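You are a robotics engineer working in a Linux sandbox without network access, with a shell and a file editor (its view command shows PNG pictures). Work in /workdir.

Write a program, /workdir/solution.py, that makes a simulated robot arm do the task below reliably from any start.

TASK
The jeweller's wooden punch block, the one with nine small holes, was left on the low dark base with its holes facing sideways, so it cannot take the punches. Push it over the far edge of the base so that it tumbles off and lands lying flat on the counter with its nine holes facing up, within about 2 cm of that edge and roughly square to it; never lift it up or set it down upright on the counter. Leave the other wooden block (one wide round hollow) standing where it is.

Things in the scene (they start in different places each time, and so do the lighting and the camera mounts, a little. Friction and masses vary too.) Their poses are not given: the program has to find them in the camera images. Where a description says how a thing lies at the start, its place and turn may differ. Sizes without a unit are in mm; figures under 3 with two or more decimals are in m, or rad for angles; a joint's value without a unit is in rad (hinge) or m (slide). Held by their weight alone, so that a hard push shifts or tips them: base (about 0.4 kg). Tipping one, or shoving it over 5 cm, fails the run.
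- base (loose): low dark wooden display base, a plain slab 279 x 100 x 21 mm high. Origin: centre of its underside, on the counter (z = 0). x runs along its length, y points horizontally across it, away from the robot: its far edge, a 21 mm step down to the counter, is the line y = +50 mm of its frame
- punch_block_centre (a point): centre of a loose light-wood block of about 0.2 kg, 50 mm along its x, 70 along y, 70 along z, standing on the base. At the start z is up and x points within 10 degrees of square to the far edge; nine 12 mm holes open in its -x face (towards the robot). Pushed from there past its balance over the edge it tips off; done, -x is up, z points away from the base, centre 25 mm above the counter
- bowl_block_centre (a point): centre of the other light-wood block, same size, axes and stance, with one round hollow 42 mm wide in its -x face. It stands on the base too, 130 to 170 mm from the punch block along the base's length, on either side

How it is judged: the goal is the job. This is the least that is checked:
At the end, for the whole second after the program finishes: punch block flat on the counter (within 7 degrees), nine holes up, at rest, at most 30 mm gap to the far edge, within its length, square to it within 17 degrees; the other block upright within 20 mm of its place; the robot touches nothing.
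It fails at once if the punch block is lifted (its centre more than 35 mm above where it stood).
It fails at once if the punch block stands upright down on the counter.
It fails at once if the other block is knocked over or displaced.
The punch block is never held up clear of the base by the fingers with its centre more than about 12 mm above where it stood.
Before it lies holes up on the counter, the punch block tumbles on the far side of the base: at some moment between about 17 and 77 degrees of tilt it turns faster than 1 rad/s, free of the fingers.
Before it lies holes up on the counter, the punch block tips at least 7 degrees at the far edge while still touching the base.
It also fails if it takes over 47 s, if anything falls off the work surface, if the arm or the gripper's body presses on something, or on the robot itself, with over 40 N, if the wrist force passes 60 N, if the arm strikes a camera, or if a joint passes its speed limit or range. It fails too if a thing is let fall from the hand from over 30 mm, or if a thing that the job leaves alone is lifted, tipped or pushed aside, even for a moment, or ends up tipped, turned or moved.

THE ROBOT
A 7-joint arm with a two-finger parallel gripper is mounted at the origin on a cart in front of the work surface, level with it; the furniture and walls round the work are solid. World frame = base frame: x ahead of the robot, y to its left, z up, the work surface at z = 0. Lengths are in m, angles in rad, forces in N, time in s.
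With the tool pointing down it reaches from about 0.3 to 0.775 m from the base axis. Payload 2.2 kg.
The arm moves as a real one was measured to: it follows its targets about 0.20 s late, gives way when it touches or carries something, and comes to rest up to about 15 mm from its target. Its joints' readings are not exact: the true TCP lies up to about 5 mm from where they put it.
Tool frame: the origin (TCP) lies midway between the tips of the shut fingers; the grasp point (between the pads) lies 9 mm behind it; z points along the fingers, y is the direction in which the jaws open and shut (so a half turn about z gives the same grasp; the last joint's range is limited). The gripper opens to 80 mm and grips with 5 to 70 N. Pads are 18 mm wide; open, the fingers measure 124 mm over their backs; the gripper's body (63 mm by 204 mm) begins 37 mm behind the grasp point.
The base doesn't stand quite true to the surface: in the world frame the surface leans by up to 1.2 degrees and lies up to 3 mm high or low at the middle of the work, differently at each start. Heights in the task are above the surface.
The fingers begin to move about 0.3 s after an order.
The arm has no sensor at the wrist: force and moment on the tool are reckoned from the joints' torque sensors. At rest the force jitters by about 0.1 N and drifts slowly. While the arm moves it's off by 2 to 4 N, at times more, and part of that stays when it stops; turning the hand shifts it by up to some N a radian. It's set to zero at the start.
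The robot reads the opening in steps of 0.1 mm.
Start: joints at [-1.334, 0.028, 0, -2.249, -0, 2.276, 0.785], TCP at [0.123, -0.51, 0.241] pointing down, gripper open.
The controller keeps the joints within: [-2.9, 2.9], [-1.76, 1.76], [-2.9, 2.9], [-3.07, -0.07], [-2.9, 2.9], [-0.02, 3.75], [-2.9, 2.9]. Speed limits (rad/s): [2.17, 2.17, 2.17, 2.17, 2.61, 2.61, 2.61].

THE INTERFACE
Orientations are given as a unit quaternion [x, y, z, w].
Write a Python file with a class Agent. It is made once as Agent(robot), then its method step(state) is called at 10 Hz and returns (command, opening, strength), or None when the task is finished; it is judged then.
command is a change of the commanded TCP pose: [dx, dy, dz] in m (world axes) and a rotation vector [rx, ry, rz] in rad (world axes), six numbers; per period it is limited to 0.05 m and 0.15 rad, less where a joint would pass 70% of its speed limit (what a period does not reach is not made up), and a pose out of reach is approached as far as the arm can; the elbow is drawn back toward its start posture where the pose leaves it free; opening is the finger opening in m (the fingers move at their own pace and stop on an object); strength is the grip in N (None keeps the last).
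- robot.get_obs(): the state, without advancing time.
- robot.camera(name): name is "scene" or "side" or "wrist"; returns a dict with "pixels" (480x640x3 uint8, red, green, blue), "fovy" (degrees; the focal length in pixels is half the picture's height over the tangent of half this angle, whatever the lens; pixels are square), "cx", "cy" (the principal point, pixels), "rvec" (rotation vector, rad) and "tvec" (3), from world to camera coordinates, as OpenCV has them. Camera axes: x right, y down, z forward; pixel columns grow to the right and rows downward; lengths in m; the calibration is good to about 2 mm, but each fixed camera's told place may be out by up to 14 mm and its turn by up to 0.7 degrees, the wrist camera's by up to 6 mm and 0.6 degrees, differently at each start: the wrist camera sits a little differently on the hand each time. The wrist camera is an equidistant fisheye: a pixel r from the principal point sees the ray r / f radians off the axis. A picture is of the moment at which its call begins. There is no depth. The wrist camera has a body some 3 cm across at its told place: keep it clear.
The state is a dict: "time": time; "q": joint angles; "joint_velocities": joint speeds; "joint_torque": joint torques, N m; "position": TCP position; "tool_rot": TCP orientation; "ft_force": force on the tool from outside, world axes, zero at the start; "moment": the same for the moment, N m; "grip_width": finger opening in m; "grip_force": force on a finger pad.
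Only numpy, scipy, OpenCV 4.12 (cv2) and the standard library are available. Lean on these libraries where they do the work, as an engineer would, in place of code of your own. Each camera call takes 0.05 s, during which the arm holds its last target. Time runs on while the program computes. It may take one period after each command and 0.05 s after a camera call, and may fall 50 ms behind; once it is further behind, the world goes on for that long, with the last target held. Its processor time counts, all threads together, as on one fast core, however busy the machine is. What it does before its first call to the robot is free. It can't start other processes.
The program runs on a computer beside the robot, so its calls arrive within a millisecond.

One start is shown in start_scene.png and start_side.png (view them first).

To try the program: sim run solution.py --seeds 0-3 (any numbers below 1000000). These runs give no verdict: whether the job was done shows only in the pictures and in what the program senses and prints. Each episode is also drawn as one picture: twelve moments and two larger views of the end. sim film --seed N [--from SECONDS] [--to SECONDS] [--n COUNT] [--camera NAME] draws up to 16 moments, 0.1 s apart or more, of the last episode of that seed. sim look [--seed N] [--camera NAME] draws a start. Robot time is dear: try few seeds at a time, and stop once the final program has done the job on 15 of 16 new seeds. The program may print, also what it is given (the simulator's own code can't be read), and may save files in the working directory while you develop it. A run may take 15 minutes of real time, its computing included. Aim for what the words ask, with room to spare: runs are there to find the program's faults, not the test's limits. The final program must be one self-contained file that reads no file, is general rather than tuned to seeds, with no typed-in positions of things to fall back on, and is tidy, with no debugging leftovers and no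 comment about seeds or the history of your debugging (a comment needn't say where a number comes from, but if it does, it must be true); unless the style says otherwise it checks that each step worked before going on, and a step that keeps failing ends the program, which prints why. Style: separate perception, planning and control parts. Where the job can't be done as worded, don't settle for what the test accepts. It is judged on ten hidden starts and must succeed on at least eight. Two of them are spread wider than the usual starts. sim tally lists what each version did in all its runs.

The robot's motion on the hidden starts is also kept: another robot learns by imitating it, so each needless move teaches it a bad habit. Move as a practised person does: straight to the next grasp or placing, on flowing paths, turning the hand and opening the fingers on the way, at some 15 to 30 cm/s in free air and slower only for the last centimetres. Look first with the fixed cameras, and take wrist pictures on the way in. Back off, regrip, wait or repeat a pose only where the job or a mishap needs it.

View /workdir/start_scene.png

View /workdir/start_side.png

```bash
cd /workdir; ls -la; sim --help; sim run --help; sim look --help; sim film --help; nproc; python3 -c "import cv2,scipy,numpy;print(cv2.__version__,scipy.__version__,numpy.__version__)"
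```

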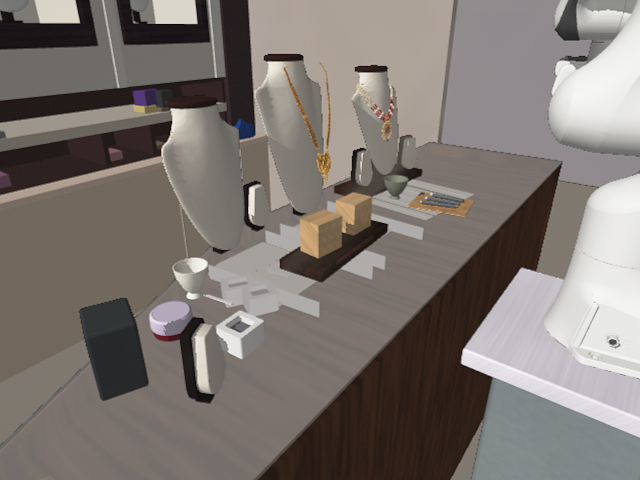

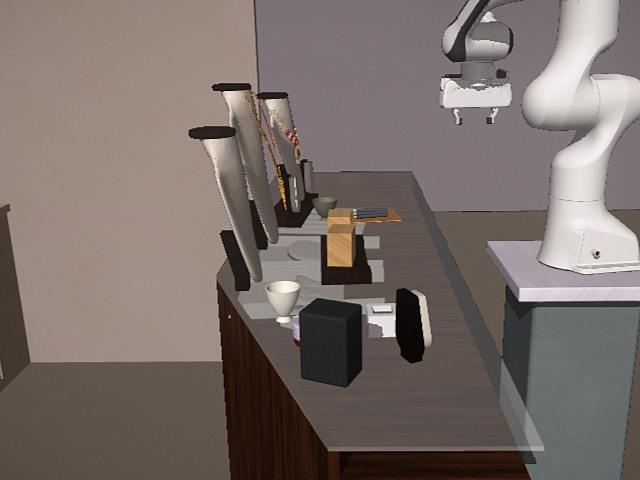

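```text
total 804
drwxr-xr-x  3 agent agent   4096 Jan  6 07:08 .
drwxr-xr-x 23 root  root    4096 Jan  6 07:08 ..
drwxr-xr-x  2 agent agent   4096 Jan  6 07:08 pics
-rw-r--r--  1 agent agent 347502 Jan  1  1970 start_scene.png
-rw-r--r--  1 agent agent 461236 Jan  1  1970 start_side.png
usage: sim [-h] {run,look,film,tally} ...

positional arguments:
  {run,look,film,tally}

options:
  -h, --help            show this help message and exit
usage: sim run [-h] [--seeds SEEDS] [--film] program

positional arguments:
  program

options:
  -h, --help     show this help message and exit
  --seeds SEEDS
  --film
usage: sim look [-h] [--seed SEED] [--camera CAMERA]

options:
  -h, --help       show this help message and exit
  --seed SEED
  --camera CAMERA
usage: sim film [-h] [--seed SEED] [--from START] [--to STOP] [--n N]
                [--camera CAMERA]

options:
  -h, --help       show this help message and exit
  --seed SEED
  --from START
  --to STOP
  --n N
  --camera CAMERA
4
4.12.0 1.16.1 2.3.5
```

```bash
cd /workdir; cat > cap.py <<'E'
import numpy as np, pickle, time, os
class Agent:
    def __init__(s, robot):
        s.r=robot
    def step(s, st):
        d={n:s.r.camera(n) for n in ("scene","side","wrist")}
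        d['st']=st
        os.makedirs('data',exist_ok=True)
        k=len([f for f in os.listdir('data') if f.startswith('start')])
        pickle.dump(d,open('data/start_%d_%d.pkl'%(k,os.getpid()),'wb'))
        print(st)
        for n in ("scene","side","wrist"): print(n,{k:v for k,v in d[n].items() if k!='pixels'})
        return None
E
time sim run cap.py --seeds 0-7; ls data pics; sim tally
```

```text
seed 0: ran (1.45 s)
  peaks (forces smoothed over 0.04 s; joint_speed as a share of its limit): {'wrist_N': 0.04, 'joint_speed': 0.0}
  printed:
    {'time': 0.0, 'q': array([-1.33401131e+00,  2.84573477e-02,  2.04385570e-04, -2.24828382e+00,
           -9.20473644e-08,  2.27628973e+00,  7.85416715e-01]), 'joint_velocities': array([-1.04575559e-03, -3.53881057e-04, -8.87054899e-04, -8.72648846e-05,
            3.85078762e-04,  1.65965017e-03,  1.79902299e-04]), 'joint_torque': array([-9.87882044e-02, -2.89670222e+01, -5.73766907e-02,  2.10300033e+01,
            4.83074235e-01,  2.29748936e+00, -2.66217669e-02]), 'position': array([ 0.12328309, -0.51042745,  0.24094614]), 'tool_rot': array([ 7.85734688e-01, -6.18563617e-01, -1.75580908e-04, -1.41875157e-04]), 'ft_force': array([0., 0., 0.]), 'moment': array([-0.00200866, -0.00129928, -0.00302135]), 'grip_force': 0.0, 'grip_width': 0.080504}
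    scene {'fovy': 55.77680980259434, 'cx': 316.0993657471821, 'cy': 242.20487449154612, 'rvec': array([ 0.73435454, -2.28040382,  1.41135448]), 'tvec': array([0.41461933, 0.14932569, 0.69756679])}
    side {'fovy': 40.32569923187027, 'cx': 338.9706744137102, 'cy': 231.66008125284728, 'rvec': array([ 0.02584575, -2.49622391,  1.8713402 ]), 'tvec': array([0.49528777, 0.03783443, 1.39871796])}
    wrist {'fovy': 65.70646984690485, 'cx': 315.7765340849862, 'cy': 241.0688966800359, 'rvec': array([-0.35941703,  3.02170039,  0.57861126]), 'tvec': array([-0.01398029,  0.44019931,  0.53359557])}
seed 1: ran (1.45 s)
  peaks (forces smoothed over 0.04 s; joint_speed as a share of its limit): {'wrist_N': 0.05, 'joint_speed': 0.0}
  printed:
    {'time': 0.0, 'q': array([-1.33409363e+00,  2.84614489e-02,  1.12263909e-04, -2.24829956e+00,
            3.04437147e-06,  2.27632304e+00,  7.85395476e-01]), 'joint_velocities': array([-0.00091361,  0.00072126,  0.00086058,  0.00111199,  0.00066714,
            0.00108249,  0.00022955]), 'joint_torque': array([  0.48206479, -29.13808787,   0.50948623,  20.95149996,
             0.47892799,   2.28402572,  -0.02924954]), 'position': array([ 0.1231943 , -0.51044945,  0.24094009]), 'tool_rot': array([ 7.85686687e-01, -6.18624589e-01, -1.70345794e-04, -1.37632693e-04]), 'ft_force': array([0., 0., 0.]), 'moment': array([ 0.00298149, -0.00682152,  0.00201822]), 'grip_force': 0.0, 'grip_width': 0.080504}
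    scene {'fovy': 55.77680980259434, 'cx': 316.0993657471821, 'cy': 242.20487449154612, 'rvec': array([ 0.81781992, -2.25681129,  1.41290286]), 'tvec': array([0.46316893, 0.16259852, 0.68553695])}
    side {'fovy': 40.32569923187027, 'cx': 338.9706744137102, 'cy': 231.66008125284728, 'rvec': array([-0.02030355,  2.513851  , -1.87552151]), 'tvec': array([0.48652197, 0.04094923, 1.42085323])}
    wrist {'fovy': 65.70646984690485, 'cx': 315.7765340849862, 'cy': 241.0688966800359, 'rvec': array([-0.35916359,  3.02176127,  0.57861326]), 'tvec': array([-0.01398216,  0.44020096,  0.53359388])}
seed 2: ran (1.45 s)
  peaks (forces smoothed over 0.04 s; joint_speed as a share of its limit): {'wrist_N': 0.05, 'joint_speed': 0.0}
  printed:
    {'time': 0.0, 'q': array([-1.33395304e+00,  2.84686629e-02,  2.14658905e-04, -2.24828381e+00,
           -8.78726761e-06,  2.27632570e+00,  7.85402622e-01]), 'joint_velocities': array([ 0.00068032,  0.00089666,  0.0007299 , -0.00051143,  0.00050011,
            0.00044967,  0.00019509]), 'joint_torque': array([ -0.23782647, -28.92625526,  -0.19803881,  21.04733814,
             0.4868488 ,   2.30119114,  -0.03217494]), 'position': array([ 0.12331879, -0.51042588,  0.24094337]), 'tool_rot': array([ 7.85761992e-01, -6.18528937e-01, -1.67848870e-04, -1.31757175e-04]), 'ft_force': array([0., 0., 0.]), 'moment': array([ 0.00075088,  0.00391738, -0.00213355]), 'grip_force': 0.0, 'grip_width': 0.080504}
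    scene {'fovy': 55.77680980259434, 'cx': 316.0993657471821, 'cy': 242.20487449154612, 'rvec': array([ 0.78780833, -2.26915707,  1.39900578]), 'tvec': array([0.42209567, 0.14876893, 0.69652812])}
    side {'fovy': 40.32569923187027, 'cx': 338.9706744137102, 'cy': 231.66008125284728, 'rvec': array([-7.67093749e-04, -2.49821225e+00,  1.84030568e+00]), 'tvec': array([0.52460634, 0.0214243 , 1.40529582])}
    wrist {'fovy': 65.70646984690485, 'cx': 315.7765340849862, 'cy': 241.0688966800359, 'rvec': array([-0.35949403,  3.02168206,  0.5786099 ]), 'tvec': array([-0.0139799 ,  0.44020054,  0.53359409])}
seed 3: ran (1.45 s)
  peaks (forces smoothed over 0.04 s; joint_speed as a share of its limit): {'wrist_N': 0.04, 'joint_speed': 0.0}
  printed:
    {'time': 0.0, 'q': array([-1.33386080e+00,  2.84585531e-02,  2.61237805e-04, -2.24828700e+00,
            1.73875496e-05,  2.27631672e+00,  7.85406084e-01]), 'joint_velocities': array([ 1.34787946e-04,  4.98432846e-04, -1.35635385e-04, -5.31584347e-04,
           -9.82251059e-05, -9.02321401e-04,  1.83446468e-04]), 'joint_torque': array([-6.53596127e-01, -2.91802578e+01, -6.05528945e-01,  2.09171375e+01,
            4.86490638e-01,  2.28395897e+00, -2.17572252e-02]), 'position': array([ 0.123392  , -0.51040578,  0.24094651]), 'tool_rot': array([ 7.85798596e-01, -6.18482433e-01, -1.62098483e-04, -1.40730424e-04]), 'ft_force': array([0., 0., 0.]), 'moment': array([-0.00198431, -0.00275855, -0.00421831]), 'grip_force': 0.0, 'grip_width': 0.080504}
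    scene {'fovy': 55.77680980259434, 'cx': 316.0993657471821, 'cy': 242.20487449154612, 'rvec': array([ 0.80986563, -2.23139967,  1.43491045]), 'tvec': array([0.43996116, 0.16701732, 0.69192913])}
    side {'fovy': 40.32569923187027, 'cx': 338.9706744137102, 'cy': 231.66008125284728, 'rvec': array([ 0.05735456, -2.49883081,  1.86672578]), 'tvec': array([0.50280864, 0.0443604 , 1.40178654])}
    wrist {'fovy': 65.70646984690485, 'cx': 315.7765340849862, 'cy': 241.0688966800359, 'rvec': array([-0.35973405,  3.021631  ,  0.57858242]), 'tvec': array([-0.01397943,  0.44020341,  0.53359526])}
seed 4: ran (1.45 s)
  peaks (forces smoothed over 0.04 s; joint_speed as a share of its limit): {'wrist_N': 0.04, 'joint_speed': 0.0}
  printed:
    {'time': 0.0, 'q': array([-1.33407899e+00,  2.84588729e-02,  1.29187169e-04, -2.24828287e+00,
            5.19361248e-06,  2.27631652e+00,  7.85382752e-01]), 'joint_velocities': array([-3.35807325e-04, -3.27568730e-04, -8.45010053e-04,  9.93461354e-05,
            2.85533953e-04, -1.74283083e-06,  1.27370816e-04]), 'joint_torque': array([  0.36249134, -29.22731452,   0.3836299 ,  20.91041084,
             0.47238847,   2.28399832,  -0.0363596 ]), 'position': array([ 0.12321199, -0.51045092,  0.24094811]), 'tool_rot': array([ 7.85699953e-01, -6.18607742e-01, -1.64685985e-04, -1.34521116e-04]), 'ft_force': array([0., 0., 0.]), 'moment': array([ 0.00783516, -0.00562754,  0.00841407]), 'grip_force': 0.0, 'grip_width': 0.080504}
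    scene {'fovy': 55.77680980259434, 'cx': 316.0993657471821, 'cy': 242.20487449154612, 'rvec': array([ 0.81867755, -2.28161856,  1.42079366]), 'tvec': array([0.44323964, 0.17758813, 0.72163002])}
    side {'fovy': 40.32569923187027, 'cx': 338.9706744137102, 'cy': 231.66008125284728, 'rvec': array([-0.10084296,  2.5017081 , -1.88981721]), 'tvec': array([0.51436365, 0.07897236, 1.40472845])}
    wrist {'fovy': 65.70646984690485, 'cx': 315.7765340849862, 'cy': 241.0688966800359, 'rvec': array([-0.35920086,  3.0217535 ,  0.57860839]), 'tvec': array([-0.01398313,  0.440201  ,  0.53359433])}
seed 5: ran (1.45 s)
  peaks (forces smoothed over 0.04 s; joint_speed as a share of its limit): {'wrist_N': 0.06, 'joint_speed': 0.0}
  printed:
    {'time': 0.0, 'q': array([-1.33398377e+00,  2.84603577e-02,  1.97030665e-04, -2.24830040e+00,
            7.23029362e-06,  2.27629503e+00,  7.85379533e-01]), 'joint_velocities': array([-0.00051315, -0.00112429,  0.0001942 ,  0.00031685,  0.0005529 ,
           -0.00211167, -0.00110924]), 'joint_torque': array([-1.44546634e-01, -2.88396088e+01, -1.05207705e-01,  2.10815136e+01,
            4.83660158e-01,  2.30693821e+00, -2.41268362e-02]), 'position': array([ 0.12329279, -0.5104191 ,  0.24093784]), 'tool_rot': array([ 7.85750964e-01, -6.18542940e-01, -1.79535482e-04, -1.48404468e-04]), 'ft_force': array([0., 0., 0.]), 'moment': array([-0.00066216,  0.0017724 ,  0.00284117]), 'grip_force': 0.0, 'grip_width': 0.080504}
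    scene {'fovy': 55.77680980259434, 'cx': 316.0993657471821, 'cy': 242.20487449154612, 'rvec': array([ 0.78688009, -2.21727532,  1.43243399]), 'tvec': array([0.46496629, 0.17839559, 0.68832142])}
    side {'fovy': 40.32569923187027, 'cx': 338.9706744137102, 'cy': 231.66008125284728, 'rvec': array([-0.01543224, -2.52006711,  1.84290519]), 'tvec': array([0.49566105, 0.01520222, 1.4037729 ])}
    wrist {'fovy': 65.70646984690485, 'cx': 315.7765340849862, 'cy': 241.0688966800359, 'rvec': array([-0.35944456,  3.02169192,  0.57861773]), 'tvec': array([-0.01397917,  0.44019913,  0.53359472])}
seed 6: ran (1.45 s)
  peaks (forces smoothed over 0.04 s; joint_speed as a share of its limit): {'wrist_N': 0.05, 'joint_speed': 0.0}
  printed:
    {'time': 0.0, 'q': array([-1.33409516e+00,  2.84514783e-02,  1.23332179e-04, -2.24829415e+00,
           -1.24753917e-05,  2.27632769e+00,  7.85398289e-01]), 'joint_velocities': array([ 4.03487521e-05,  4.16072013e-04, -4.51707771e-04,  1.07038402e-03,
            1.84191471e-04, -4.22651796e-04, -1.05355407e-04]), 'joint_torque': array([  0.38336883, -29.0528767 ,   0.40514357,  20.98681553,
             0.47151798,   2.29243727,  -0.03310737]), 'position': array([ 0.12319851, -0.51045268,  0.24094808]), 'tool_rot': array([ 7.85691883e-01, -6.18617993e-01, -1.66037936e-04, -1.26921484e-04]), 'ft_force': array([0., 0., 0.]), 'moment': array([0.00344703, 0.00125441, 0.00159876]), 'grip_force': 0.0, 'grip_width': 0.080504}
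    scene {'fovy': 55.77680980259434, 'cx': 316.0993657471821, 'cy': 242.20487449154612, 'rvec': array([ 0.77023454, -2.26561351,  1.4161248 ]), 'tvec': array([0.46480659, 0.17867515, 0.71476499])}
    side {'fovy': 40.32569923187027, 'cx': 338.9706744137102, 'cy': 231.66008125284728, 'rvec': array([ 0.039256  , -2.52364884,  1.85750728]), 'tvec': array([0.49220839, 0.03882704, 1.41370301])}
    wrist {'fovy': 65.70646984690485, 'cx': 315.7765340849862, 'cy': 241.0688966800359, 'rvec': array([-0.35919377,  3.02175278,  0.57861739]), 'tvec': array([-0.01398177,  0.4401995 ,  0.53359463])}
seed 7: ran (1.45 s)
  peaks (forces smoothed over 0.04 s; joint_speed as a share of its limit): {'wrist_N': 0.09, 'joint_speed': 0.0}
  printed:
    {'time': 0.0, 'q': array([-1.33392874e+00,  2.84699619e-02,  2.32646549e-04, -2.24830440e+00,
            5.27960553e-06,  2.27629985e+00,  7.85397486e-01]), 'joint_velocities': array([ 8.14801474e-05, -6.74119088e-04,  1.00427820e-03, -9.84274925e-04,
            5.08474642e-04,  5.74745098e-04, -6.42582433e-04]), 'joint_torque': array([-4.20375454e-01, -2.89078491e+01, -3.90519620e-01,  2.10617013e+01,
            4.86025882e-01,  2.29631346e+00, -2.42651761e-02]), 'position': array([ 0.12333859, -0.51040654,  0.24093148]), 'tool_rot': array([ 7.8577383e-01, -6.1851389e-01, -1.8314086e-04, -1.5092785e-04]), 'ft_force': array([0., 0., 0.]), 'moment': array([-0.0042077 ,  0.00281783,  0.00763369]), 'grip_force': 0.0, 'grip_width': 0.080504}
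    scene {'fovy': 55.77680980259434, 'cx': 316.0993657471821, 'cy': 242.20487449154612, 'rvec': array([ 0.76627296, -2.2154386 ,  1.43635283]), 'tvec': array([0.42798977, 0.16705907, 0.69015931])}
    side {'fovy': 40.32569923187027, 'cx': 338.9706744137102, 'cy': 231.66008125284728, 'rvec': array([ 0.06318654, -2.49898925,  1.87706629]), 'tvec': array([0.50232181, 0.05952072, 1.3790642 ])}
    wrist {'fovy': 65.70646984690485, 'cx': 315.7765340849862, 'cy': 241.0688966800359, 'rvec': array([-0.3596031 ,  3.02165671,  0.57860512]), 'tvec': array([-0.01398285,  0.44019802,  0.53359626])}
8 run
data:
start_0_866.pkl
start_1_868.pkl
start_2_862.pkl
start_3_864.pkl
start_4_903.pkl
start_5_906.pkl
start_6_900.pkl
start_7_909.pkl

pics:
version 1, cap.py: 8 runs, on seeds 0-7; peak wrist force 0 N, highest fall 0 mm, largest shift of a thing to be left alone 0 mm
The program as it stands hasn't run.

real	0m9.717s
user	0m0.015s
sys	0m0.011s
```

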